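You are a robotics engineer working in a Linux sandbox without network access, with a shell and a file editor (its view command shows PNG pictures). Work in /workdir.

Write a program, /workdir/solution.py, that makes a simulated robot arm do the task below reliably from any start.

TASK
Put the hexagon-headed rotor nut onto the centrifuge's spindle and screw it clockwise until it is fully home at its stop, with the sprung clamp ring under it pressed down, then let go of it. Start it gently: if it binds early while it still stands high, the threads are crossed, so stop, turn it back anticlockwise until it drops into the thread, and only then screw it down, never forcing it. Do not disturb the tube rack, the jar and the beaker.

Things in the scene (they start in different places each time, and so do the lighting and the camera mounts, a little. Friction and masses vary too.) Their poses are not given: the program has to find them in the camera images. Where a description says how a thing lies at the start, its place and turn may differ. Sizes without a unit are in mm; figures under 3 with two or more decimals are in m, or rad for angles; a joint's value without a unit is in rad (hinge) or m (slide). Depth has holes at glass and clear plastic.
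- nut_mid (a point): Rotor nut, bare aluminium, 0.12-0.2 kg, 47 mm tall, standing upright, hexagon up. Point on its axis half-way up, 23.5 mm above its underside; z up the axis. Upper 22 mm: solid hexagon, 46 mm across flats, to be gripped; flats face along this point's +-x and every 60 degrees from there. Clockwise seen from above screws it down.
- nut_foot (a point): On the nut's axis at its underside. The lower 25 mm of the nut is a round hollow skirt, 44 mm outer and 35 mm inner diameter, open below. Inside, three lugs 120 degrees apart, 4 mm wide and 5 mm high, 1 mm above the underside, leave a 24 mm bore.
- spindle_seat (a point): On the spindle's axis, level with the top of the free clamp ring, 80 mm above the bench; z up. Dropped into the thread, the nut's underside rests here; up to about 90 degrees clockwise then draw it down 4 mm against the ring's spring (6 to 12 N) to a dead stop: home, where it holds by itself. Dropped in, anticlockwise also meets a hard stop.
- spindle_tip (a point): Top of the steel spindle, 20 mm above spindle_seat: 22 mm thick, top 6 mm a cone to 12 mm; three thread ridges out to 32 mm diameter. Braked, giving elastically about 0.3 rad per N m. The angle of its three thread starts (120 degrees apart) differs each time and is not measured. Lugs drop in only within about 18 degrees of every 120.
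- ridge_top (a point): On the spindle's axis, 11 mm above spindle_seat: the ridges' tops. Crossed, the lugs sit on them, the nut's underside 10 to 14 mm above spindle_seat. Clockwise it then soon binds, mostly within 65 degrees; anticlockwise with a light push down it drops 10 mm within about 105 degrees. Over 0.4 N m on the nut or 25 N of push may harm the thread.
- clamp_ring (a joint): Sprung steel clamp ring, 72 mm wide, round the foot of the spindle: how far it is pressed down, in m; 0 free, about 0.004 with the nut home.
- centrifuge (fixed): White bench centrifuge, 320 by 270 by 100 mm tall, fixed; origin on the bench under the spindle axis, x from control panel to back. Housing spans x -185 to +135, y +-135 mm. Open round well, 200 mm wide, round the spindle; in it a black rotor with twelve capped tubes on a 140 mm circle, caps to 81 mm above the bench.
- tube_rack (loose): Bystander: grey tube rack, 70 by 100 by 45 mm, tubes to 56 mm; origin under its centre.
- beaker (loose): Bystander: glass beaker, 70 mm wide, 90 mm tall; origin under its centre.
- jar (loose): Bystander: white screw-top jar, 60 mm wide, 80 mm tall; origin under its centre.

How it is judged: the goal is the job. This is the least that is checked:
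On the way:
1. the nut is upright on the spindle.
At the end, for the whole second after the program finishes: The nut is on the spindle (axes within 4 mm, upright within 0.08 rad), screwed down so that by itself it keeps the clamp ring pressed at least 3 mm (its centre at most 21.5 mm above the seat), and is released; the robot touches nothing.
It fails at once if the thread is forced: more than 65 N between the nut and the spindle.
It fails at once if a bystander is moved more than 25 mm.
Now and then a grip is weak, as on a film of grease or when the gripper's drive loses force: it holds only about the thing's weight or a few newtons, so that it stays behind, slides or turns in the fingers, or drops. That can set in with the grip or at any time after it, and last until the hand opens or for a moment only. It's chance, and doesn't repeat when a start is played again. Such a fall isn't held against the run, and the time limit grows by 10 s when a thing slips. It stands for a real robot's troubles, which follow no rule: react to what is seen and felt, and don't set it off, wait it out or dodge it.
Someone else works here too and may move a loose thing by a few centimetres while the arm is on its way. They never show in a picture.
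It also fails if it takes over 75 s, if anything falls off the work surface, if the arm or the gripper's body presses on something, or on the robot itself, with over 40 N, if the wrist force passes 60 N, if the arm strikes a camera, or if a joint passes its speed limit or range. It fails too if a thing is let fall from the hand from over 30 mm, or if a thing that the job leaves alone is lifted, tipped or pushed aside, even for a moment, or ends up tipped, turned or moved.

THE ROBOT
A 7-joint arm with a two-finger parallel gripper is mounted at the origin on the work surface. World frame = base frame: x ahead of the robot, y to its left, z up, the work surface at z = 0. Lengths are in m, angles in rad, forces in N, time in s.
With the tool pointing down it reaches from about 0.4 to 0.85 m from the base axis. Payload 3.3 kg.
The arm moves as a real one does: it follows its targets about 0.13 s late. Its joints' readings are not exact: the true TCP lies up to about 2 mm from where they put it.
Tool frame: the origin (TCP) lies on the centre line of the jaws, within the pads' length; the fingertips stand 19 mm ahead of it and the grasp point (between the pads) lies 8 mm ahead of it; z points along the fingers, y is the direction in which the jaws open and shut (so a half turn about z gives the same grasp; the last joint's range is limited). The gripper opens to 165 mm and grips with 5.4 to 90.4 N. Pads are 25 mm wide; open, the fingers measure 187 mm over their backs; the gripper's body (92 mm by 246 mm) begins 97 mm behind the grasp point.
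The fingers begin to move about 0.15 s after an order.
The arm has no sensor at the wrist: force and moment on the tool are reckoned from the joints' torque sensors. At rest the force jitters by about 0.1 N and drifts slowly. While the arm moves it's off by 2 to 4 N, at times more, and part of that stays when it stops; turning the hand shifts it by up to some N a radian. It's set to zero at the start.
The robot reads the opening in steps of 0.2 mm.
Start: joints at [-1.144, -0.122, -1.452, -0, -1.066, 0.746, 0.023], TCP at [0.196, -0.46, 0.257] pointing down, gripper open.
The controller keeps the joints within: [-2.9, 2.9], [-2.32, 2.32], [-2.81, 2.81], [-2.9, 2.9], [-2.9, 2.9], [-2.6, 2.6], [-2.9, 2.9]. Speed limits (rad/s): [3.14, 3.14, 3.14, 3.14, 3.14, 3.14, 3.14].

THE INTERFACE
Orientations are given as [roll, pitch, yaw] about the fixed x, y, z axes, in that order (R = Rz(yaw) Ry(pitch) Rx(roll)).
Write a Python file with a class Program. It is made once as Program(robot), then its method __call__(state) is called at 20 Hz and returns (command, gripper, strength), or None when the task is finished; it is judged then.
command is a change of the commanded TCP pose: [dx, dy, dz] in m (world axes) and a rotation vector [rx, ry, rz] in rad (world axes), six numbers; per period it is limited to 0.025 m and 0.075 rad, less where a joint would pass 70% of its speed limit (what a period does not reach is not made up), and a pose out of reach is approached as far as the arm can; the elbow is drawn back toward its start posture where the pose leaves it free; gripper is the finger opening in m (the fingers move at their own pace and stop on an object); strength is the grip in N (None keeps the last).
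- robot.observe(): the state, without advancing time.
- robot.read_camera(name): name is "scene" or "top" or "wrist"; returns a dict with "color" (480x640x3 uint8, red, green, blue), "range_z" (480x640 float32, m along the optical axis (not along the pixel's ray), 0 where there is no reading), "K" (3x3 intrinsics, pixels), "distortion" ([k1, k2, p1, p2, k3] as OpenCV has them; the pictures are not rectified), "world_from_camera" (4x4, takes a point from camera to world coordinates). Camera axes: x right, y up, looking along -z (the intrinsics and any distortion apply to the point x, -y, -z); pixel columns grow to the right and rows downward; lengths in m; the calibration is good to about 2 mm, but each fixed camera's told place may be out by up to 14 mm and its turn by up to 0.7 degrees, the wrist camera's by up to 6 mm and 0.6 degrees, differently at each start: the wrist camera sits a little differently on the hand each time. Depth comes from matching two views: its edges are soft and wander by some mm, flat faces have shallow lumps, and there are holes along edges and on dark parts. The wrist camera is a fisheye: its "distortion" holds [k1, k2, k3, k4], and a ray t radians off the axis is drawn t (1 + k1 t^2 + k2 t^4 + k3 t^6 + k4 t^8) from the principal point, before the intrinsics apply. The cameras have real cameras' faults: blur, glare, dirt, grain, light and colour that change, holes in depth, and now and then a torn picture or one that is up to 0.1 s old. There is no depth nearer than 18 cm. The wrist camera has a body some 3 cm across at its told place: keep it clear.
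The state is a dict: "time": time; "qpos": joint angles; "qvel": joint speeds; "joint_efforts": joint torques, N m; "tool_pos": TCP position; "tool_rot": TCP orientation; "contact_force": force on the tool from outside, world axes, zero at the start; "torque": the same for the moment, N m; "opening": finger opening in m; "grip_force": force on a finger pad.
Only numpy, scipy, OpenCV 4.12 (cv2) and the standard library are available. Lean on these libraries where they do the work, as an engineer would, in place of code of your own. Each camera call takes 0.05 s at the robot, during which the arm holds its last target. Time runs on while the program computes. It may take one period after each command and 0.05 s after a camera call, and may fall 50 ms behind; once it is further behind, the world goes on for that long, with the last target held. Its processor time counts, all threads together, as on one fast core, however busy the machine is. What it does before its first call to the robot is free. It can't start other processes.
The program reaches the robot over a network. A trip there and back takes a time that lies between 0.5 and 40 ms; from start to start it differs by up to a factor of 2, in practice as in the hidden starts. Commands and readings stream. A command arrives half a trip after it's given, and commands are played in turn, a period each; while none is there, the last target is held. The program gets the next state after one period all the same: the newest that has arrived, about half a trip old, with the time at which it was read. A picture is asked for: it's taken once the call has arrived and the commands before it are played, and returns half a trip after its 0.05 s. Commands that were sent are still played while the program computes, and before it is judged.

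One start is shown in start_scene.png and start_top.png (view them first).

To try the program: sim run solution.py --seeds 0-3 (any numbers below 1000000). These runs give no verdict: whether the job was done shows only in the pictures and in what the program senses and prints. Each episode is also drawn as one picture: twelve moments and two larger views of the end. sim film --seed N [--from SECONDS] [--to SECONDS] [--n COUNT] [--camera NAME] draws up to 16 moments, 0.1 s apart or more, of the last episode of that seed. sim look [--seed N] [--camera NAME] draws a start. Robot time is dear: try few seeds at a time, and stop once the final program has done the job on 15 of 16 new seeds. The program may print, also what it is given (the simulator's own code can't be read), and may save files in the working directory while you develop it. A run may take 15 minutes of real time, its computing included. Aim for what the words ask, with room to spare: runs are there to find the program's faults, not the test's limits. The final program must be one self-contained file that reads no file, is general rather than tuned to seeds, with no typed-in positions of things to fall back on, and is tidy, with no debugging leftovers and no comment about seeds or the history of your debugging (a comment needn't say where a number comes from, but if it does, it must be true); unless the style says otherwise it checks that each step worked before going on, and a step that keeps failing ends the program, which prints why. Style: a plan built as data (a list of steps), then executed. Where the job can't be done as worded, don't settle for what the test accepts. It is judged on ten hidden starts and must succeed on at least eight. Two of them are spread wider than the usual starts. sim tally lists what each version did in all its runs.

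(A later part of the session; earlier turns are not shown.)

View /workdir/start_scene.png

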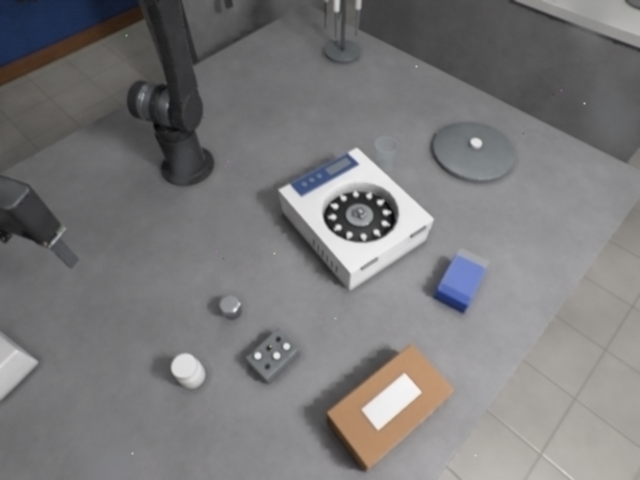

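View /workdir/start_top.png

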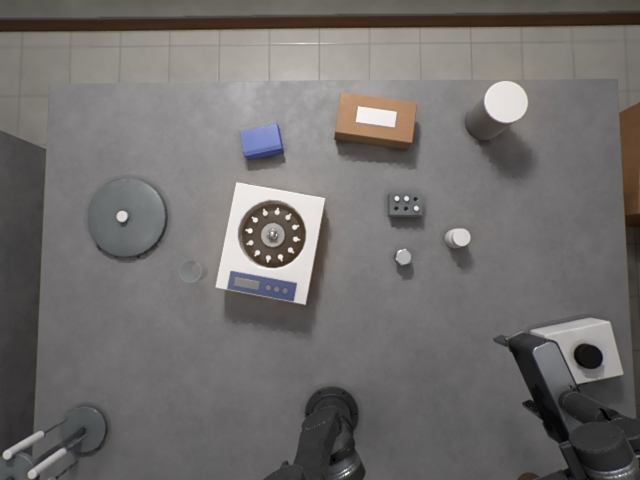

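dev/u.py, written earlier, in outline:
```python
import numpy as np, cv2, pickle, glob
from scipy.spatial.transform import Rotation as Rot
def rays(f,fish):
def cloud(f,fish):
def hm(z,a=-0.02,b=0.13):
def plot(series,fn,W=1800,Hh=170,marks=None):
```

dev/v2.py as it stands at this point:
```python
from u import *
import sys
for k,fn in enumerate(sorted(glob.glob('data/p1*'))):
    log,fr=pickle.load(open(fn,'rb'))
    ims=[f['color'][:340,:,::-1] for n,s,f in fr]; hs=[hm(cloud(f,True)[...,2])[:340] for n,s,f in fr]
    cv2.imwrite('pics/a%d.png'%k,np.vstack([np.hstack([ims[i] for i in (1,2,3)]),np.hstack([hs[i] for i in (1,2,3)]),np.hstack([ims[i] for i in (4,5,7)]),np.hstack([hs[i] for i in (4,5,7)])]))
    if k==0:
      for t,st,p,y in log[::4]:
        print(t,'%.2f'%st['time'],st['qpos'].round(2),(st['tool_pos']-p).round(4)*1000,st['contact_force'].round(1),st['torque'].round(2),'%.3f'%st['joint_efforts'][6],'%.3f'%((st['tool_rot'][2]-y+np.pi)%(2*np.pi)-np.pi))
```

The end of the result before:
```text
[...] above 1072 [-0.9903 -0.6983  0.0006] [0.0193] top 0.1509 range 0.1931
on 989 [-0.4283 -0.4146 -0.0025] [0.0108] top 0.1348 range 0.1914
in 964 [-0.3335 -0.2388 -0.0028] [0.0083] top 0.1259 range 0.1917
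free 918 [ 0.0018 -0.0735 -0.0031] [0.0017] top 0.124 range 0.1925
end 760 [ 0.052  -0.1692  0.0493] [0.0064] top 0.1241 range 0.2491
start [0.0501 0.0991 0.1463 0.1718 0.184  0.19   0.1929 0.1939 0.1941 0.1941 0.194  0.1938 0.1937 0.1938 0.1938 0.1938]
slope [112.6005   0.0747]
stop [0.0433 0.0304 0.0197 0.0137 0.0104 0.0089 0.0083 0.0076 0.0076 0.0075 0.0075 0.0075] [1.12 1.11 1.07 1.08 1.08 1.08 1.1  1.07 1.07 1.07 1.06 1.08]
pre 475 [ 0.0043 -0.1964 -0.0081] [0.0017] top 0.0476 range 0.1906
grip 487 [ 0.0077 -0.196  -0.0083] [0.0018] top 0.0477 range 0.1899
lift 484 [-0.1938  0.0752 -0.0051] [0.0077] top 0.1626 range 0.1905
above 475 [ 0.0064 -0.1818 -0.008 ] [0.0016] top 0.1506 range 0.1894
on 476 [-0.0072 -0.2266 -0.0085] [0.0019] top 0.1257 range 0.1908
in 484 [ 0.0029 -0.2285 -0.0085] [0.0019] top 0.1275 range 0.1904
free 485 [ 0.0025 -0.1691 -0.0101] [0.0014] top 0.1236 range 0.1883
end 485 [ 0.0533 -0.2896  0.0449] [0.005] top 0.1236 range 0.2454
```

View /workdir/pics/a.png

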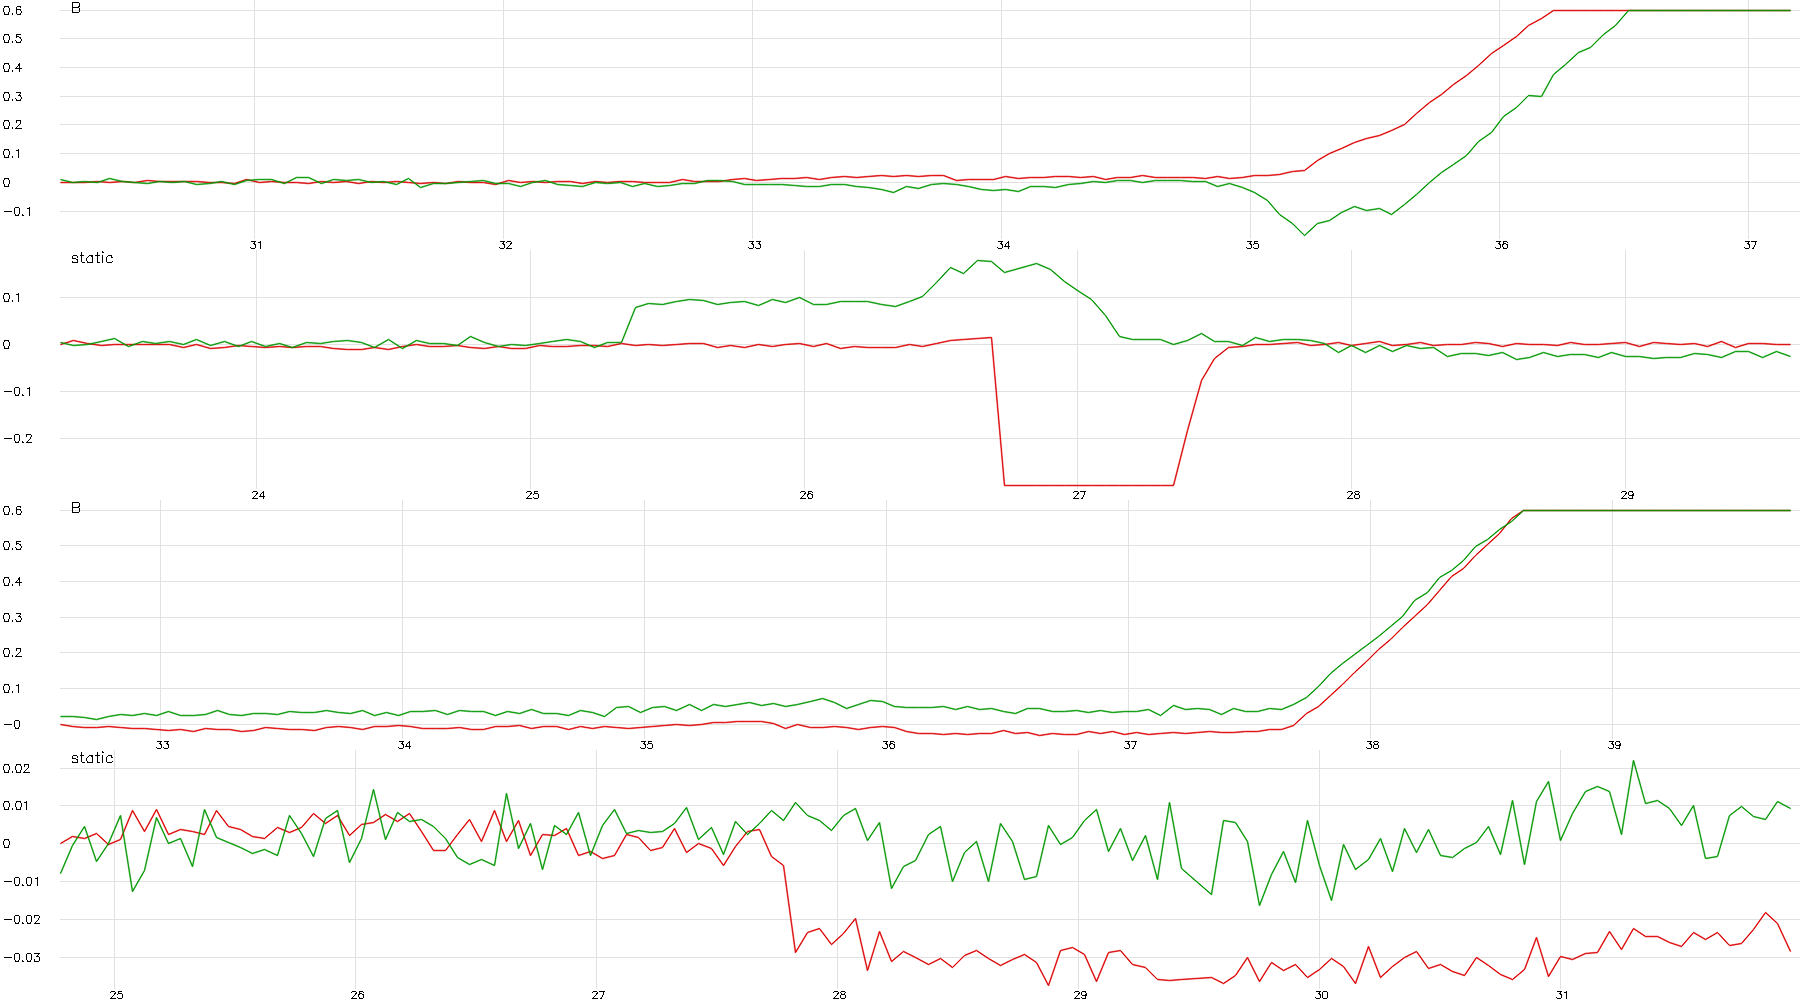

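```bash
cd /workdir; cat > solution.py <<'E'
"""Put the rotor nut on the centrifuge's spindle and screw it home.

The fixed cameras give rough places and the wrist camera exact ones. The thread is worked by
feel under a light push. The job is the list PLAN at the end of this file: every step checks
its own result, and a step that fails names the step from which to go on.
Lengths are in m, angles in rad, forces in N, torques in N m.
"""
from collections import Counter, deque, namedtuple

import cv2
import numpy as np
from scipy import ndimage, optimize
from scipy.spatial.transform import Rotation

cv2.setNumThreads(1)

# The things
NUT_HEIGHT = 0.047
NUT_FLATS = 0.046
SEAT_Z = 0.080
HOUSING_Z = 0.100
CAP_Z = 0.081
CAP_CIRCLE = 0.070
SUPPORTS = (0.0, SEAT_Z + 0.002, HOUSING_Z)  # levels on which the nut can stand

# Heights of the nut's underside above the seat
CARRY_LEVEL = 0.042
TIP_LEVEL = 0.020
RIDGE_LEVEL = 0.016  # it stands no higher than this on the ridges
DROPPED_LEVEL = 0.002
HOME_LEVEL = -0.004

# The hand
PERIOD = 0.05
OPEN, SHUT = 0.078, 0.030
GRIP_FORCE = 40.0
GRIP_DEPTH = 0.004  # TCP below the nut's top: the pads then cover the hexagon
FINGERTIP = 0.019
TRAVEL_Z = 0.135
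VIEW = np.array([-0.065, -0.035, 0.09])  # tool-frame place that the wrist camera sees unhindered
WRIST_STIFFNESS = 130.0  # N m per rad that the last joint lags behind its target

# Working the thread
PUSH = 6.0
BACK_RATE, SCREW_RATE = 0.35, 0.24
RESISTANCE = 0.16  # rise in torque that ends a turn
SNUG = 0.20  # torque that proves a dead stop
SLIDE_LIMIT = 0.0025

# Height maps of the arm's reach
CELL = 0.004
MAP_ORIGIN = np.array([0.10, -0.75])
MAP_SHAPE = (210, 375)

UP = np.array([0.0, 0.0, 1.0])

Nut = namedtuple("Nut", "xy top yaw tilt fit rough")
Step = namedtuple("Step", "name action tries needed", defaults=(4, lambda job: True))


class Setback(Exception):
    """A step did not work; the plan goes on from `resume`, or else repeats the step."""

    def __init__(self, reason, resume=None):
        super().__init__(reason)
        self.resume = resume


# ---------------------------------------------------------------------------- geometry

def wrap(angle, period=2 * np.pi):
    return (angle + period / 2) % period - period / 2


def hand_rotation(yaw, tilt=(0.0, 0.0, 0.0)):
    """The hand pointing down, turned by yaw, then leant by the rotation vector tilt."""
    return Rotation.from_rotvec(tilt) * Rotation.from_euler("xyz", [np.pi, 0.0, yaw])


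def tool_to_world(yaw):
    """The 2x2 matrix that takes a level offset from the hand's axes to the world's."""
    return hand_rotation(yaw).as_matrix()[:2, :2]


def neutral_yaw(xy):
    """The yaw that leaves the last joint in the middle of its range above xy."""
    return np.arctan2(xy[1], xy[0]) + np.pi


def fit_plane(points, tolerances):
    """Coefficients of z = a x + b y + c, shedding outliers by ever tighter tolerances."""
    design = np.c_[points[:, :2], np.ones(len(points))]
    plane = np.array([0.0, 0.0, np.median(points[:, 2])])
    for tolerance in tolerances:
        close = np.abs(design @ plane - points[:, 2]) < tolerance
        if close.sum() >= 10:
            plane = np.linalg.lstsq(design[close], points[close, 2], rcond=None)[0]
    return plane


def hexagon_radius(offsets, yaw):
    """Half the width across flats of the hexagon, turned by yaw, through each offset."""
    angles = yaw + np.arange(3) * np.pi / 3
    return np.abs(offsets @ np.array([np.cos(angles), np.sin(angles)])).max(-1)


def ring_kernel(inner, outer, cell):
    n = int(outer / cell) + 1
    radius = np.hypot(*np.mgrid[-n:n + 1, -n:n + 1]) * cell
    kernel = ((radius >= inner) & (radius <= outer)).astype(np.float32)
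    return kernel / kernel.sum()


# ---------------------------------------------------------------------------- perception

class Picture:
    """One camera frame, with heights measured from the bench as that frame shows it."""

    def __init__(self, robot, camera):
        frame = robot.read_camera(camera)
        self.fisheye = camera == "wrist"
        self.color, self.depth = frame["color"], frame["range_z"]
        self.intrinsics = np.asarray(frame["K"], float)
        self.distortion = np.asarray(frame["distortion"], float)
        self.axes = frame["world_from_camera"][:3, :3]
        self.eye = frame["world_from_camera"][:3, 3]
        points = self.cloud(6)
        near = np.linalg.norm(points[:, :2] - self.eye[:2], axis=1) < self.eye[2] + 0.2
        points = points[near & (np.abs(points[:, 2]) < 0.05)]
        if len(points) < 100:
            raise Setback(f"the {camera} camera does not show the bench")
        self.bench = fit_plane(points, (0.025, 0.012, 0.007, 0.005))

    def bench_z(self, xy):
        return xy @ self.bench[:2] + self.bench[2]

    def unproject(self, u, v):
        """World points of the given pixels, NaN where there is no depth."""
        pixels = np.c_[u, v].astype(float).reshape(-1, 1, 2)
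        if self.fisheye:
            rays = cv2.fisheye.undistortPoints(pixels, self.intrinsics, self.distortion[:4])
        else:
            rays = cv2.undistortPoints(pixels, self.intrinsics, self.distortion)
        x, y = rays.reshape(-1, 2).T
        depth = np.where(self.depth[v, u] > 0, self.depth[v, u], np.nan)
        return np.c_[x * depth, -y * depth, -depth] @ self.axes.T + self.eye

    def cloud(self, stride):
        v, u = np.mgrid[0:self.depth.shape[0]:stride, 0:self.depth.shape[1]:stride]
        points = self.unproject(u.ravel(), v.ravel())
        return points[np.isfinite(points[:, 2])]

    def height_map(self):
        """The greatest height seen in each cell of the map, NaN where nothing is seen."""
        points = self.cloud(2 if self.fisheye else 1)
        cells = np.floor((points[:, :2] - MAP_ORIGIN) / CELL)
        inside = np.all((cells >= 0) & (cells < MAP_SHAPE), axis=1)
        points, cells = points[inside], cells[inside].astype(int)
        heights = np.full(MAP_SHAPE, -np.inf)
        np.maximum.at(heights, tuple(cells.T), points[:, 2] - self.bench_z(points[:, :2]))
        return np.where(heights > -0.03, heights, np.nan)

    def level_grid(self, centre, height, half_width, cell):
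        """A level grid of places round centre, and their pixels in a wrist picture."""
        steps = np.arange(-half_width, half_width + cell / 2, cell)
        xy = centre + np.dstack(np.meshgrid(steps, steps, indexing="ij"))
        z = np.full(xy.shape[:2], height + self.bench_z(centre))
        local = (np.dstack([xy, z]).reshape(-1, 3) - self.eye) @ self.axes
        rays = np.c_[local[:, 0], -local[:, 1]] / -local[:, 2:]
        pixels = cv2.fisheye.distortPoints(rays[:, None], self.intrinsics, self.distortion[:4])
        return xy, pixels.reshape(xy.shape).astype(np.float32)


MAP_XY = MAP_ORIGIN + (np.moveaxis(np.indices(MAP_SHAPE), 0, -1) + 0.5) * CELL


def map_distance(xy):
    return np.linalg.norm(MAP_XY - xy, axis=-1)


def share(heights, band, radii):
    """Round every cell, the share of a ring whose height lies within the band."""
    kernel = ring_kernel(*radii, CELL)
    within = ((heights > band[0]) & (heights < band[1])).astype(np.float32)
    seen = np.isfinite(heights).astype(np.float32)
    return cv2.filter2D(within, -1, kernel) / np.maximum(cv2.filter2D(seen, -1, kernel), 0.4)


def well_score(heights):
    """How much each cell looks like the centre of the rotor sunk in the housing."""
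    return (share(heights, (0.050, 0.088), (0.030, 0.090))
            * share(heights, (0.088, 0.115), (0.108, 0.130)))


def nut_score(heights, supports):
    """How much each cell looks like the centre of a lone thing of the nut's size."""
    return np.max([share(heights, (z + 0.030, z + 0.064), (0.0, 0.017))
                   * share(heights, (z - 0.030, z + 0.018), (0.036, 0.048))
                   for z in supports], axis=0)


def best_place(scores, least):
    """The place that the cameras' score maps favour together, or None if none is good."""
    scores = [ndimage.gaussian_filter(score, 1.0) for score in scores]
    total = sum(ndimage.maximum_filter(score, 9) ** 3 for score in scores)
    near = map_distance(MAP_XY.reshape(-1, 2)[total.argmax()]) < 0.04
    peaks = [(score[near].max(), MAP_XY[near][score[near].argmax()]) for score in scores]
    best = max(value for value, _ in peaks)
    if best < least:
        return None
    return np.mean([xy for value, xy in peaks if value > 0.8 * best], axis=0)


def find_caps(picture, guess):
    """Centres of the white tube caps on the black rotor."""
    cell, reach, zoom = 0.001, 12, 4
    xy, pixels = picture.level_grid(guess, CAP_Z, 0.12, cell)
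    grey = cv2.cvtColor(picture.color, cv2.COLOR_RGB2GRAY).astype(np.float32)
    grey = cv2.remap(grey, pixels, None, cv2.INTER_LINEAR)
    inner = cv2.filter2D(grey, -1, ring_kernel(0.0, 0.0065, cell))
    outer = cv2.filter2D(grey, -1, ring_kernel(0.009, 0.013, cell))
    contrast = (inner - outer) / (inner + outer + 10)
    peaks = (contrast == ndimage.maximum_filter(contrast, 15)) & (contrast > 0.12)
    disc = cv2.getStructuringElement(cv2.MORPH_ELLIPSE, (37, 37))
    caps = []
    for i, j in np.argwhere(peaks[reach:-reach, reach:-reach]) + reach:
        patch = grey[i - reach:i + reach + 1, j - reach:j + reach + 1]
        large = cv2.resize(patch, None, fx=zoom, fy=zoom, interpolation=cv2.INTER_CUBIC)
        mask = (large > (inner[i, j] + np.percentile(patch, 30)) / 2).astype(np.uint8)
        mask = cv2.morphologyEx(mask, cv2.MORPH_OPEN, disc)  # takes off the cap's tab
        if 1.2e-4 < mask.sum() * (cell / zoom) ** 2 < 2.3e-4:
            caps.append(xy[i, j] + (np.argwhere(mask).mean(0) - (len(mask) - 1) / 2) * cell / zoom)
    return np.reshape(caps, (-1, 2))


def find_spindle(picture, guess):
    """The centre of the circle of twelve caps, or None."""
    caps = find_caps(picture, guess)
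    centres = guess + np.mgrid[-0.045:0.045:0.002, -0.045:0.045:0.002].reshape(2, -1).T
    misses = np.abs(np.linalg.norm(centres[:, None] - caps, axis=-1) - CAP_CIRCLE)
    best = np.maximum(0.003 - misses, 0).sum(1).argmax()
    centre, caps = centres[best], caps[misses[best] < 0.004]
    if len(caps) < 5:
        return None
    angles = np.arctan2(*(caps - centre).T[::-1])
    phase = np.angle(np.exp(12j * angles).sum()) / 12
    slots = angles - wrap(angles - phase, np.pi / 6)

    def misfit(p):
        return (p[:2] + p[2] * np.c_[np.cos(slots + p[3]), np.sin(slots + p[3])] - caps).ravel()

    fit = optimize.least_squares(misfit, [*centre, CAP_CIRCLE, 0.0], loss="cauchy", f_scale=0.0003)
    matched = np.linalg.norm(fit.fun.reshape(-1, 2), axis=1) < 0.001
    return fit.x[:2] if matched.sum() >= 5 and abs(fit.x[2] - CAP_CIRCLE) < 0.002 else None


def fit_nut(picture, guess, top):
    """Fit the hexagon's outline and top face near guess, at about the height top; or None."""
    cell = 0.001
    xy, pixels = picture.level_grid(guess, top, 0.05, cell)
    last = np.array(picture.depth.shape[::-1]) - 1
    u, v = np.clip(np.rint(pixels), 0, last).astype(int).reshape(-1, 2).T
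    points = picture.unproject(u, v).reshape(*xy.shape[:2], 3) - picture.bench_z(guess) * UP
    rise = points[..., 2] - top
    side = (np.abs(rise) < 0.012).astype(np.float32) - (rise < -0.012)  # +1 on it, -1 off it
    offsets = np.moveaxis(np.mgrid[-35:36, -35:36], 0, -1) * cell
    matches = []
    for yaw in np.arange(6) * np.pi / 18:
        beyond = hexagon_radius(offsets, yaw) - NUT_FLATS / 2
        kernel = np.where(beyond < 0, 1.0, -1.0 * (beyond < 0.007))
        match = cv2.filter2D(side, -1, kernel / np.abs(kernel).sum(), borderType=cv2.BORDER_CONSTANT)
        matches.append((match.max(), *xy.reshape(-1, 2)[match.argmax()], yaw))
    score, *start = max(matches)
    edge = (np.abs(hexagon_radius(xy - start[:2], start[2]) - NUT_FLATS / 2) < 0.006) & (side != 0)
    if score < 0.2 or edge.sum() < 100:
        return None
    x, y, yaw = optimize.least_squares(
        lambda p: np.tanh((NUT_FLATS / 2 - hexagon_radius(xy[edge] - p[:2], p[2])) / 0.002) - side[edge],
        start, x_scale=[0.001, 0.001, 0.05]).x
    face = points[(np.linalg.norm(xy - (x, y), axis=-1) < 0.018) & np.isfinite(rise)] - (x, y, 0.0)
    if len(face) < 100:
        return None
    plane = fit_plane(face, (0.008, 0.003, 0.0015))
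    rough = np.percentile(np.abs(face[:, :2] @ plane[:2] + plane[2] - face[:, 2]), 85)
    tilt = np.arctan([plane[1], -plane[0], 0.0])
    return Nut(np.array([x, y]), plane[2], yaw, tilt, score, rough)


def find_nut(picture, heights, guess):
    """The nut within a hand's breadth of guess in a wrist picture, or None."""
    xy = best_place([nut_score(heights, SUPPORTS) * (map_distance(guess) < 0.09)], 0.55)
    if xy is None:
        return None
    middle = heights[map_distance(xy) < 0.014]
    return fit_nut(picture, xy, np.nanmedian(middle)) if np.isfinite(middle).any() else None


def choose_grip_yaw(nut, heights):
    """Of the yaws that put the pads on flats, one with room for the fingers and an easy wrist."""
    neutral = neutral_yaw(nut.xy)
    nearest = neutral + wrap(nut.yaw - np.pi / 2 - neutral, np.pi / 3)
    crowding = np.where(np.isnan(heights), 0.05, heights > nut.top - 0.030)

    def cost(yaw):
        x, y = np.moveaxis(np.abs((MAP_XY - nut.xy) @ tool_to_world(yaw)), -1, 0)
        fingers = (x < 0.022) & (y > OPEN / 2 - 0.004) & (y < OPEN / 2 + 0.025)
        return crowding[fingers].mean() + 0.03 * abs(yaw - neutral)

    return min(nearest + np.array([-1, 0, 1]) * np.pi / 3, key=cost)


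# ---------------------------------------------------------------------------- the arm

class Arm:
    """The commanded pose and the latest state. Its motions are generators of commands."""

    def __init__(self, state):
        self.state = state
        self.opening = state["opening"]
        self.lift_forces = deque(maxlen=12)
        self.yaw = neutral_yaw(state["tool_pos"])
        self.adopt_pose()

    def sense(self, state):
        self.state = state
        self.lift_forces.append(state["contact_force"][2])

    def adopt_pose(self):
        """Take the pose at which the arm rests to be the commanded one."""
        self.goal = np.array(self.state["tool_pos"], float)
        self.rotation = Rotation.from_euler("xyz", self.state["tool_rot"])
        self.yaw += wrap(self.state["tool_rot"][2] - self.yaw)
        self.tilt = (self.rotation * hand_rotation(self.yaw).inv()).as_rotvec()

    @property
    def position(self):
        return np.asarray(self.state["tool_pos"])

    @property
    def lift_force(self):
        return self.lift_forces[-1]

    def wrist_load(self):
        """Clockwise torque of the hand, but for an offset that changes with place and speed."""
        return -WRIST_STIFFNESS * (self.state["qpos"][6] + self.yaw)

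    def command(self, goal, yaw, tilt):
        rotation = hand_rotation(yaw, tilt)
        change = np.r_[goal - self.goal, (rotation * self.rotation.inv()).as_rotvec()]
        self.goal, self.yaw, self.tilt, self.rotation = goal, yaw, tilt, rotation
        return change

    def nudge(self, rise=0.0, turn=0.0):
        return self.command(self.goal + rise * UP, self.yaw + turn, self.tilt)

    def wait(self, seconds):
        for _ in range(round(seconds / PERIOD)):
            yield self.nudge()

    def move(self, goal, yaw=None, tilt=(0.0, 0.0, 0.0), speed=0.35, until=lambda: False):
        """Go straight to a pose; returns False if until() cut the move short."""
        start = np.r_[self.goal, self.yaw, self.tilt]
        span = np.r_[goal, self.yaw if yaw is None else yaw, tilt] - start
        cruise = max(np.linalg.norm(span[:3]) / speed, np.linalg.norm(span[3:]) / 1.3, PERIOD)
        ramp = np.hanning(round(np.clip(cruise, 0.2, 0.5) / PERIOD) + 2)
        pace = np.convolve(np.ones(int(np.ceil(cruise / PERIOD))), ramp[1:-1])
        for part in np.cumsum(pace) / pace.sum():
            if until():
                return False
            pose = start + part * span
            yield self.command(pose[:3], pose[3], pose[4:])
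        return True

    def settle(self):
        yield from self.wait(0.3)
        for _ in range(12):
            if np.abs(self.state["qvel"]).max() < 0.008:
                break
            yield self.nudge()
        yield self.nudge()

    def reach(self, goal, yaw, tilt=(0.0, 0.0, 0.0), **how):
        """Move in free air and come to rest there, making up for any motion that was lost."""
        for _ in range(2):
            if not (yield from self.move(goal, yaw, tilt, **how)):
                return
            yield from self.settle()
            turned = Rotation.from_euler("xyz", self.state["tool_rot"]) * self.rotation.inv()
            if np.linalg.norm(self.position - self.goal) < 0.0018 and turned.magnitude() < 0.01:
                return
            self.adopt_pose()

    def rise_to(self, z):
        if self.goal[2] < z - 0.002:
            yield from self.move([*self.goal[:2], z], tilt=self.tilt, speed=0.2)

    def lower_to(self, goal, speed, limit):
        """Move down, stopping at once on a contact; returns whether the way was free."""
        free = np.median(self.lift_forces)
        if (yield from self.move(goal, tilt=self.tilt, speed=speed,
                                 until=lambda: self.lift_force - free > limit)):
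            return True
        yield self.nudge(rise=min(self.position[2] - self.goal[2], 0.02))
        return False

    def set_fingers(self, opening):
        """Order the fingers to an opening and wait until they have stopped."""
        self.opening = opening
        yield from self.wait(0.3)
        recent = deque(maxlen=4)
        for _ in range(40):
            recent.append(self.state["opening"])
            if len(recent) == recent.maxlen and np.ptp(recent) < 0.0001:
                break
            yield self.nudge()


# ---------------------------------------------------------------------------- the job

class Job:
    """What is known of the scene, and the steps of the plan."""

    def __init__(self, robot, state):
        self.robot = robot
        self.arm = Arm(state)
        self.spindle = None
        self.camera_error = np.zeros(2)  # how far off the wrist camera sees things, in hand axes
        self.top_error = None  # how much too high it sees the nut's top
        self.nut = None
        self.nut_lost = False
        self.false_leads = []
        self.grip_yaw = None
        self.on_spindle = False
        self.held_at = None  # where the camera saw the nut's top in the fresh grip, from the TCP
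        self.shift = np.zeros(3)  # how far the nut has moved in the fingers since
        self.hang = None  # TCP above the nut's underside in the fresh grip
        self.free_force = None  # upward force reading with nothing touched
        self.free_load = None  # wrist load at rest with nothing touched

    # -- looking

    def look_at(self, xy, height, yaw):
        """Bring a place into the wrist camera's clear view, and take a picture."""
        goal = np.r_[xy, height] - hand_rotation(yaw).apply(VIEW)
        yield from self.arm.rise_to(min(goal[2], TRAVEL_Z + 0.04))
        yield from self.arm.reach(goal, yaw)
        return Picture(self.robot, "wrist")

    def corrected(self, nut):
        return nut._replace(xy=nut.xy - tool_to_world(self.arm.yaw) @ self.camera_error)

    def level_of(self, nut):
        """Height above the seat of the underside of a nut that the camera has measured."""
        return nut.top - self.top_error - NUT_HEIGHT - SEAT_Z

    def is_on_spindle(self, nut):
        return (np.linalg.norm(nut.xy - self.spindle) < 0.004 and np.linalg.norm(nut.tilt) < 0.15
                and self.level_of(nut) < RIDGE_LEVEL)

    def see_in_hand(self):
        """The centre of the nut's top from the TCP, x and y in hand axes and z up; or None."""
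        for _ in range(3):
            picture = Picture(self.robot, "wrist")
            tcp = self.arm.position
            top = tcp[2] + GRIP_DEPTH - picture.bench_z(tcp[:2])
            for drop in (0.0, 0.012):
                nut = fit_nut(picture, tcp[:2], top - drop)
                if nut is not None and abs(nut.top - top + drop) < 0.009:
                    offset = (nut.xy - tcp[:2]) @ tool_to_world(self.arm.yaw)
                    return np.r_[offset, nut.top - top]
        return None

    def has_slid(self):
        """Measure how the nut has moved in the fingers, and say whether it matters."""
        seen = self.see_in_hand()
        if seen is not None and self.held_at is not None:
            self.shift = (seen - self.held_at) * (1, 0, 1)  # the pads keep it centred in y
        return abs(self.shift[2]) > SLIDE_LIMIT or abs(self.shift[0]) > 2 * SLIDE_LIMIT

    # -- feeling

    def level(self):
        """Height above the seat of the held nut's underside."""
        return self.arm.position[2] - self.hang + self.shift[2] - SEAT_Z

    def hand_is_empty(self):
        return self.arm.state["opening"] < NUT_FLATS - 0.004

    def grip_is_sound(self):
        state = self.arm.state
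        return abs(state["opening"] - NUT_FLATS) < 0.0012 and state["grip_force"] > GRIP_FORCE / 2

    def require_nut(self):
        if self.hand_is_empty():
            self.nut_lost = True
            raise Setback("the nut has fallen from the fingers", "search for the nut")

    def require_grip(self):
        if not self.grip_is_sound() or self.level() < HOME_LEVEL - 0.003:
            raise Setback("the nut slips in the fingers", "measure the nut")

    def press(self, turn=0.0):
        """One period of turning, following the nut up or down so as to keep a light push."""
        excess = self.arm.lift_force - self.free_force - PUSH
        return self.arm.nudge(np.clip(excess * 0.00007, -0.0005, 0.001), turn)

    def hold(self, seconds):
        for _ in range(round(seconds / PERIOD)):
            yield self.press()

    def turn(self, rate, angle, until=lambda: False):
        """Turn steadily (anticlockwise if rate > 0) by at most angle; returns if it met resistance."""
        arm, against = self.arm, -np.sign(rate)
        run_up = 8  # periods until the last joint's lag is steady
        loads, moments = [], []
        for _ in range(round(angle / abs(rate) / PERIOD)):
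            self.require_grip()
            if until():
                break
            loads.append(against * arm.wrist_load())
            moments.append(against * arm.state["torque"][2])
            steady = loads[run_up:]
            if steady and (steady[-1] - steady[0] > RESISTANCE
                           or steady[-1] - min(steady[-5:]) > 0.7 * RESISTANCE
                           or np.mean(moments[-3:]) - np.median(moments[-25:]) > 2 * RESISTANCE):
                yield self.press(-rate * 0.13)  # takes back what the arm has yet to follow
                return True
            yield self.press(rate * PERIOD)
        return False

    def snug_up(self):
        """Add clockwise torque in small measured steps; returns whether the nut stands firm."""
        for _ in range(5):
            yield from self.hold(0.45)
            self.require_grip()
            torque = self.arm.wrist_load() - self.free_load
            if torque > SNUG:
                return True
            yield self.press(-np.clip(0.3 * (SNUG - torque) + 0.008, 0.0, 0.04))
        return False

    def let_go(self):
        """Open the fingers and draw them up clear of the nut."""
        arm = self.arm
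        if arm.opening != OPEN:
            yield from arm.set_fingers(OPEN)
        if arm.state["opening"] < OPEN - 0.01:
            raise Setback("the fingers do not open")
        yield from arm.rise_to(self.nut.top + FINGERTIP + 0.025)

    # -- the steps

    def survey(self):
        maps = [Picture(self.robot, camera).height_map() for camera in ("top", "scene")]
        self.spindle = best_place([well_score(heights) for heights in maps], 0.5)
        if self.spindle is None:
            raise Setback("the centrifuge is not seen")
        xy = best_place([nut_score(heights, SUPPORTS[:1]) for heights in maps], 0.4)
        if xy is None:
            raise Setback("the nut is not seen")
        self.nut = Nut(xy, NUT_HEIGHT, 0.0, np.zeros(3), 0.0, 0.0)
        yield from self.arm.set_fingers(self.arm.opening)
        self.arm.adopt_pose()

    def measure_spindle(self):
        """Two views, half a turn apart, give both the spindle and the camera's mounting error."""
        self.arm.opening = OPEN
        neutral = neutral_yaw(self.spindle)
        yaws = sorted((neutral - np.pi / 2, neutral + np.pi / 2), key=lambda y: abs(y - self.arm.yaw))
        seen = []
        for yaw in yaws:
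            centre = find_spindle((yield from self.look_at(self.spindle, CAP_Z, yaw)), self.spindle)
            if centre is None:
                centre = find_spindle(Picture(self.robot, "wrist"), self.spindle)
            if centre is None:
                raise Setback("the rotor's caps are not seen")
            seen.append(centre)
        error = (seen[0] - seen[1]) / 2 @ tool_to_world(yaws[0])
        if np.linalg.norm(error) > 0.015:
            raise Setback("the two views of the rotor disagree")
        self.spindle, self.camera_error = np.mean(seen, axis=0), error

    def search(self):
        """Stand back from where the nut was last known and look for it with all cameras."""
        self.arm.opening = OPEN
        last = self.nut.xy
        picture = yield from self.look_at(last * (1 - 0.05 / np.linalg.norm(last)), 0.18, neutral_yaw(last))
        maps = [picture.height_map()] + [Picture(self.robot, c).height_map() for c in ("top", "scene")]
        allowed = np.all([map_distance(xy) > 0.04 for xy in self.false_leads] + [map_distance(last) < 0.5], axis=0)
        xy = best_place([nut_score(heights, SUPPORTS) * allowed for heights in maps], 0.4)
        if xy is None:
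            self.false_leads.clear()
            raise Setback("the nut is not seen")
        in_reach_of_housing = np.linalg.norm(xy - self.spindle) < 0.23
        top = NUT_HEIGHT + HOUSING_Z * in_reach_of_housing
        self.nut, self.nut_lost = self.nut._replace(xy=xy, top=top), False

    def measure_nut(self):
        if self.arm.opening == SHUT or self.arm.goal[2] < TRAVEL_Z:
            yield from self.let_go()
        xy, top, yaw = self.nut.xy, self.nut.top, neutral_yaw(self.nut.xy)
        for _ in range(3):
            picture = yield from self.look_at(xy, top, yaw)
            heights = picture.height_map()
            nut = find_nut(picture, heights, xy) or find_nut(Picture(self.robot, "wrist"), heights, xy)
            if nut is None:
                self.false_leads.append(xy)
                self.nut_lost = True
                raise Setback("the nut is not where it was expected", "search for the nut")
            well_placed = np.linalg.norm(nut.xy - xy) < 0.02 and abs(nut.top - top) < 0.02
            xy, top = nut.xy, nut.top
            if well_placed:
                break
        self.nut = self.corrected(nut)
        if nut.rough > 0.002 or nut.fit < 0.6 or np.linalg.norm(nut.tilt) > 0.5:
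            raise Setback("the nut does not stand with its hexagon up")
        if self.top_error is None:
            self.top_error = np.clip(nut.top - NUT_HEIGHT, -0.0015, 0.0015)
        self.on_spindle = self.is_on_spindle(self.nut)
        if self.on_spindle or np.linalg.norm(nut.tilt) < 0.06:
            self.nut = self.nut._replace(tilt=np.zeros(3))
        self.grip_yaw = choose_grip_yaw(self.nut, heights)

    def grip(self):
        arm, nut = self.arm, self.nut
        top = np.r_[self.spindle if self.on_spindle else nut.xy, nut.top - self.top_error]
        axis = Rotation.from_rotvec(nut.tilt).apply(UP)
        yield from arm.move([*(top + 0.04 * axis)[:2], arm.goal[2]], self.grip_yaw, nut.tilt)
        yield from arm.reach(top + 0.04 * axis, self.grip_yaw, nut.tilt, speed=0.2)
        again = fit_nut(Picture(self.robot, "wrist"), nut.xy, nut.top)
        if again is None or np.linalg.norm(self.corrected(again).xy - nut.xy) > 0.005:
            raise Setback("the nut has been moved", "measure the nut")
        if not (yield from arm.lower_to(top - GRIP_DEPTH * axis, 0.05, 8.0)):
            raise Setback("the fingers have met something", "measure the nut")
        yield from arm.settle()
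        self.free_force, self.free_load = np.median(arm.lift_forces), arm.wrist_load()
        yield from arm.set_fingers(SHUT)
        if not self.grip_is_sound():
            raise Setback("the fingers do not hold the flats firmly", "measure the nut")
        self.hang = arm.position[2] - top[2] + NUT_HEIGHT
        self.held_at, self.shift = self.see_in_hand(), np.zeros(3)

    def lift(self):
        """Raise the nut, first by a little to see that it comes along."""
        arm = self.arm
        start = arm.goal
        for z in (start[2] + 0.012, SEAT_Z + CARRY_LEVEL + self.hang):
            yield from arm.move([*start[:2], z], speed=0.15, until=self.hand_is_empty)
            yield from arm.settle()
            if self.hand_is_empty():
                raise Setback("the nut has stayed behind", "measure the nut")
            if self.has_slid() or not self.grip_is_sound():
                yield from arm.move(start + max(0.025 - self.shift[2], 0) * UP
                                    if z > start[2] + 0.05 else arm.goal, speed=0.25)
                yield from arm.lower_to(start - self.shift[2] * UP, 0.04, 6.0)
                raise Setback("the nut slips in the fingers", "measure the nut")

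    def carry(self):
        arm = self.arm
        yaw = neutral_yaw(self.spindle) - 0.2
        yield from arm.reach([*self.spindle, arm.goal[2]], yaw, speed=0.22, until=self.hand_is_empty)
        self.nut = self.nut._replace(xy=arm.position[:2], top=SEAT_Z + RIDGE_LEVEL + NUT_HEIGHT)
        self.require_nut()

    def set_on(self):
        """Lower the nut over the spindle until it rests on the ridges or on the ring."""
        arm = self.arm
        slid = self.has_slid()
        xy = self.spindle - slid * tool_to_world(arm.yaw) @ self.shift[:2]
        z = SEAT_Z + TIP_LEVEL + 0.004 + self.hang - self.shift[2]
        yield from arm.reach([*xy, z], arm.yaw, speed=0.05)
        self.free_load = arm.wrist_load()
        for _ in range(8):
            yield arm.nudge(-0.0005)
        self.free_force = np.median(arm.lift_forces)
        for _ in range(80):
            self.require_nut()
            if arm.lift_force - self.free_force > 0.6 * PUSH or self.level() < 0.0:
                break
            yield arm.nudge(-0.0005)
        yield from self.hold(0.4)
        for _ in range(30):
            if self.level() > RIDGE_LEVEL:  # the cone is still leading it to the middle
                yield self.press()
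        slid = self.has_slid()
        if self.level() > RIDGE_LEVEL:
            yield from arm.rise_to(z + 0.005)
            yield from arm.settle()
            raise Setback("the nut does not go over the spindle")
        self.on_spindle = True
        if slid:
            raise Setback("the nut has slid in the fingers", "measure the nut")

    def find_thread(self):
        """While the nut stands high it is crossed: turn it back until it drops in."""
        start = self.arm.yaw
        while self.level() > DROPPED_LEVEL:
            left = start + 2.4 - self.arm.yaw
            if left < 0.1:
                raise Setback("the nut does not drop in", "measure the nut")
            edge = min(self.level() - 0.001, 0.008)
            blocked = yield from self.turn(BACK_RATE, left, until=lambda: self.level() < edge)
            if blocked:
                yield self.press(-0.06)
            for _ in range(30):
                self.require_grip()
                if self.level() > DROPPED_LEVEL:
                    yield self.press()
            if blocked and self.level() > DROPPED_LEVEL:
                raise Setback("the nut sticks while turned back", "measure the nut")
        yield from self.hold(0.4)
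        if self.has_slid():
            raise Setback("the nut has slid in the fingers", "measure the nut")

    def screw(self):
        if not (yield from self.turn(-SCREW_RATE, 2.1)):
            raise Setback("no stop is met", "measure the nut")
        if self.level() > DROPPED_LEVEL:
            yield self.press(0.06)
            raise Setback("the nut binds while it stands high", "find the thread")
        if not (yield from self.snug_up()):
            raise Setback("what it met was not the stop")
        yield self.press(0.03)  # lets the spindle unwind before the fingers open
        yield from self.hold(0.2)

    def inspect(self):
        """With the hand clear, see that the nut keeps the ring down by itself."""
        picture = yield from self.look_at(self.spindle, SEAT_Z + HOME_LEVEL + NUT_HEIGHT, self.arm.yaw)
        nut = find_nut(picture, picture.height_map(), self.spindle)
        if nut is None:
            raise Setback("the nut is not seen on the spindle")
        self.nut = self.corrected(nut)
        level = self.level_of(nut)
        if not self.is_on_spindle(self.nut) or level > HOME_LEVEL + 0.0007:
            raise Setback(f"the nut is not home: underside at {level * 1000:+.1f} mm", "measure the nut")
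        print(f"The nut is home and holds the ring down by {-level * 1000:.1f} mm.")


def nut_is_loose(job):
    return not job.on_spindle


PLAN = [
    Step("survey the bench", Job.survey),
    Step("measure the spindle", Job.measure_spindle),
    Step("search for the nut", Job.search, needed=lambda job: job.nut_lost),
    Step("measure the nut", Job.measure_nut),
    Step("grip the nut", Job.grip),
    Step("lift the nut", Job.lift, needed=nut_is_loose),
    Step("carry the nut", Job.carry, needed=nut_is_loose),
    Step("set the nut on the spindle", Job.set_on, needed=nut_is_loose),
    Step("find the thread", Job.find_thread),
    Step("screw the nut home", Job.screw),
    Step("let go", Job.let_go),
    Step("inspect", Job.inspect),
]


def execute(plan, job):
    """Run the plan's steps in turn, going back after a setback until a step's tries are spent."""
    names = [step.name for step in plan]
    failures = Counter()
    index = 0
    while index < len(plan):
        step = plan[index]
        try:
            if step.needed(job):
                yield from step.action(job)
            index += 1
        except Setback as setback:
            failures[step.name] += 1
            print(f"{job.arm.state['time']:.1f} s, {step.name}: {setback}")
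            if failures[step.name] >= step.tries:
                print(f"Giving up: '{step.name}' has failed {step.tries} times.")
                return
            index = names.index(setback.resume or step.name)
            yield job.arm.nudge()


class Program:
    def __init__(self, robot):
        self.robot = robot
        self.job = None
        self.commands = None

    def __call__(self, state):
        if self.job is None:
            self.job = Job(self.robot, state)
            self.commands = execute(PLAN, self.job)
        self.job.arm.sense(state)
        command = next(self.commands, None)
        return None if command is None else (command, self.job.arm.opening, GRIP_FORCE)
E
cat > dev/tail.py <<'E'

# ---- development logging
import pickle, os, time as _t
_LOG=[];_FR=[];_TAG=['']
def _wrap(step):
    def act(job):
        _TAG[0]=step.name; print('  [%.1f] %s'%(job.arm.state['time'],step.name))
        yield from step.action(job)
        if step.name in('measure the nut','inspect'): print('     ',np.round(job.nut.xy,4),'top %.4f yaw %.2f fit %.2f rough %.4f'%(job.nut.top,job.nut.yaw,job.nut.fit,job.nut.rough),np.round(job.nut.tilt,3),'off spindle',np.round((job.nut.xy-job.spindle)*1e3,1))
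        if step.name=='measure the spindle': print('     ',job.spindle.round(4),job.camera_error.round(4))
        if step.name in('grip the nut','lift the nut','set the nut on the spindle','find the thread','screw the nut home'): print('      held',None if job.held_at is None else (job.held_at*1e3).round(1),'shift',(job.shift*1e3).round(1),'level %.1f'%(job.level()*1e3),'T %.2f'%(job.arm.wrist_load()-job.free_load))
    return step._replace(action=act)
PLAN[:]=[_wrap(s) for s in PLAN]
class _R:
    def __init__(s,r,p): s.r=r;s.p=p
    def read_camera(s,n):
        f=s.r.read_camera(n);_FR.append((_TAG[0],n,s.p.job.arm.state,f));return f
_P=Program
class Program(_P):
    def __init__(s,robot): super().__init__(_R(robot,s))
    def __call__(s,st):
        c=super().__call__(st);j=s.job
        _LOG.append((_TAG[0],st,j.arm.goal.copy(),j.arm.yaw,j.level() if j.hang else np.nan,j.free_force,j.free_load))
        if c is None or st['time']>73 and not hasattr(s,'saved'):
            s.saved=1;fn='/workdir/data/r_%d.pkl'%os.getpid();pickle.dump((_LOG,_FR),open(fn,'wb'));print(fn)
        return fault(s,st,c) if c is not None and 'fault' in globals() else c
E
cat > dev/run.sh <<'E'
#!/bin/bash
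cd /workdir; cat solution.py dev/tail.py $2 > dev/logged.py; sim run dev/logged.py --seeds $1
E
chmod +x dev/run.sh
cat > dev/pl.py <<'E'
from u import *
import sys
S=[]
for k,fn in enumerate(sys.argv[1:]):
    log,fr=pickle.load(open(fn,'rb'))
    i0=[l[0] for l in log].index('grip the nut');log=log[i0:]
    g=lambda n:np.array([l[1][n] for l in log]);c=lambda i:np.array([np.nan if l[i] is None else l[i] for l in log])
    t=g('time');F=g('contact_force');T=g('torque');p=g('tool_pos');pc=c(2);yc=c(3);q=g('qpos')
    marks=[(t[i],log[i][0]) for i in range(1,len(log)) if log[i][0]!=log[i-1][0]]
    load=np.nan_to_num(-130*(q[:,6]+np.r_[yc[0],yc[:-1]])-c(6)); w=g('qvel')[:,6]
    lv=np.nan_to_num(c(4))
    plot([('level',t,[np.clip(lv,-.01,.025)*1e3,np.clip(lv+pc[:,2]-p[:,2],-.01,.025)*1e3]),('F',t,F.T),('Tz',t,[T[:,2]]),('load - lag',t,[np.clip(load-130*0.137*w,-.6,.6)]),('q7',t,[q[:,6]]),('open',t,[np.clip(g('opening'),.04,.05)*1e3]),('grip',t,[g('grip_force')])],'pics/a%d.png'%k,marks=marks,Hh=140)
E
dev/run.sh 0,2,4
```

```text
seed 0: ran (35.16 s, 0.2 s of it while the program computed)
  peaks (forces smoothed over 0.04 s; joint_speed as a share of its limit): {'wrist_N': 6.51, 'joint_speed': 0.44}
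  printed:
      [0.0] survey the bench
      [0.7] measure the spindle
          [ 0.5599 -0.003 ] [ 0.0043 -0.0001]
      [8.1] measure the nut
          [ 0.5216 -0.219 ] top 0.0476 yaw 0.35 fit 0.90 rough 0.0010 [0. 0. 0.] off spindle [ -38.4 -216.1]
      [10.6] grip the nut
          held [ 3.3 -4.7  0.5] shift [0. 0. 0.] level -80.0 T -0.00
      [14.9] lift the nut
          held [ 3.3 -4.7  0.5] shift [ 1.3 -0.  -0.3] level 41.8 T 0.00
      [17.3] carry the nut
      [19.2] set the nut on the spindle
          held [ 3.3 -4.7  0.5] shift [ 0.6 -0.  -0.3] level -2.2 T -0.02
      [23.3] find the thread
          held [ 3.3 -4.7  0.5] shift [-0.7  0.   0. ] level -2.0 T -0.02
      [23.8] screw the nut home
          held [ 3.3 -4.7  0.5] shift [-0.7  0.   0. ] level -4.0 T -0.50
      [31.6] let go
      [32.9] inspect
    The nut is home and holds the ring down by 3.7 mm.
          [ 0.5599 -0.0034] top 0.1239 yaw -0.04 fit 0.93 rough 0.0009 [ 0.004 -0.015  0.   ] off spindle [ 0.  -0.4]
    /workdir/data/r_7354.pkl
seed 2: ran (37.95 s, 0.17 s of it while the program computed)
  peaks (forces smoothed over 0.04 s; joint_speed as a share of its limit): {'wrist_N': 6.99, 'joint_speed': 0.44}; upsets: ['nut was moved 19 mm at 10.3 s']
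  printed:
      [0.0] survey the bench
      [0.7] measure the spindle
          [0.595 0.065] [ 0.0051 -0.0014]
      [8.4] measure the nut
          [ 0.3766 -0.3803] top 0.0475 yaw 0.56 fit 0.91 rough 0.0010 [0. 0. 0.] off spindle [-218.4 -445.3]
      [11.9] grip the nut
          held [ 3.  -3.6 -2.2] shift [0. 0. 0.] level -80.0 T 0.01
      [15.7] lift the nut
          held [ 3.  -3.6 -2.2] shift [0.3 0.  0. ] level 42.4 T 0.01
      [18.1] carry the nut
      [21.2] set the nut on the spindle
          held [ 3.  -3.6 -2.2] shift [0.2 0.  0.1] level 9.9 T -0.01
      [24.4] find the thread
          held [ 3.  -3.6 -2.2] shift [ 0.3 -0.  -0.1] level -0.5 T -0.03
      [26.6] screw the nut home
          held [ 3.  -3.6 -2.2] shift [ 0.3 -0.  -0.1] level -4.0 T -0.53
      [34.4] let go
      [35.7] inspect
    The nut is home and holds the ring down by 4.0 mm.
          [0.5951 0.0649] top 0.1236 yaw 0.40 fit 0.90 rough 0.0011 [-0.    -0.006  0.   ] off spindle [ 0.1 -0.1]
    /workdir/data/r_7356.pkl
seed 4: ran (63.53 s, 0.18 s of it while the program computed)
  peaks (forces smoothed over 0.04 s; joint_speed as a share of its limit): {'wrist_N': 8.2, 'joint_speed': 0.44}
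  printed:
      [0.0] survey the bench
      [0.7] measure the spindle
          [0.5519 0.21  ] [-0.0003  0.001 ]
      [8.5] measure the nut
          [ 0.4089 -0.3148] top 0.0475 yaw 0.60 fit 0.90 rough 0.0011 [0. 0. 0.] off spindle [-143.1 -524.8]
      [11.4] grip the nut
          held [  1.5 -10.6  -4.8] shift [0. 0. 0.] level -80.0 T 0.01
      [15.2] lift the nut
    16.3 s, lift the nut: the nut slips in the fingers
      [16.4] measure the nut
          [ 0.4095 -0.315 ] top 0.0474 yaw 0.61 fit 0.90 rough 0.0010 [0. 0. 0.] off spindle [-142.4 -525. ]
      [18.8] grip the nut
          held [  2.4 -11.9  -4.6] shift [0. 0. 0.] level -80.1 T 0.02
      [22.5] lift the nut
          held [  2.4 -11.9  -4.6] shift [-0.1  0.  -0.1] level 42.1 T 0.01
      [24.8] carry the nut
      [28.2] set the nut on the spindle
          held [  2.4 -11.9  -4.6] shift [-0.4  0.  -0. ] level 13.3 T -0.01
      [31.0] find the thread
    34.5 s, find the thread: the nut sticks while turned back
      [34.5] measure the nut
          [0.5521 0.2099] top 0.1371 yaw 0.16 fit 0.88 rough 0.0011 [0. 0. 0.] off spindle [ 0.2 -0.1]
      [36.7] grip the nut
          held [  0.9 -10.7  -4.4] shift [0. 0. 0.] level 9.5 T 0.01
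      [41.0] find the thread
    41.1 s, find the thread: the nut slips in the fingers
      [41.1] measure the nut
          [0.5516 0.2102] top 0.1370 yaw 0.18 fit 0.87 rough 0.0011 [0. 0. 0.] off spindle [-0.3  0.1]
      [43.7] grip the nut
          held [  1.7 -10.9  -4.4] shift [0. 0. 0.] level 9.5 T 0.01
      [47.9] find the thread
          held [  1.7 -10.9  -4.4] shift [-0.1 -0.  -0. ] level -0.9 T -0.05
      [52.2] screw the nut home
          held [  1.7 -10.9  -4.4] shift [-0.1 -0.  -0. ] level -4.5 T -0.47
      [60.0] let go
      [61.2] inspect
    The nut is home and holds the ring down by 4.4 mm.
          [0.5522 0.2102] top 0.1231 yaw -0.07 fit 0.89 rough 0.0010 [ 0.004 -0.008  0.   ] off spindle [0.3 0.1]
    /workdir/data/r_7358.pkl
seed 0 drawn, picture: /workdir/pics/film_10_0.png
seed 2 drawn, picture: /workdir/pics/film_10_2.png
seed 4 drawn, picture: /workdir/pics/film_10_4.png
3 run
```

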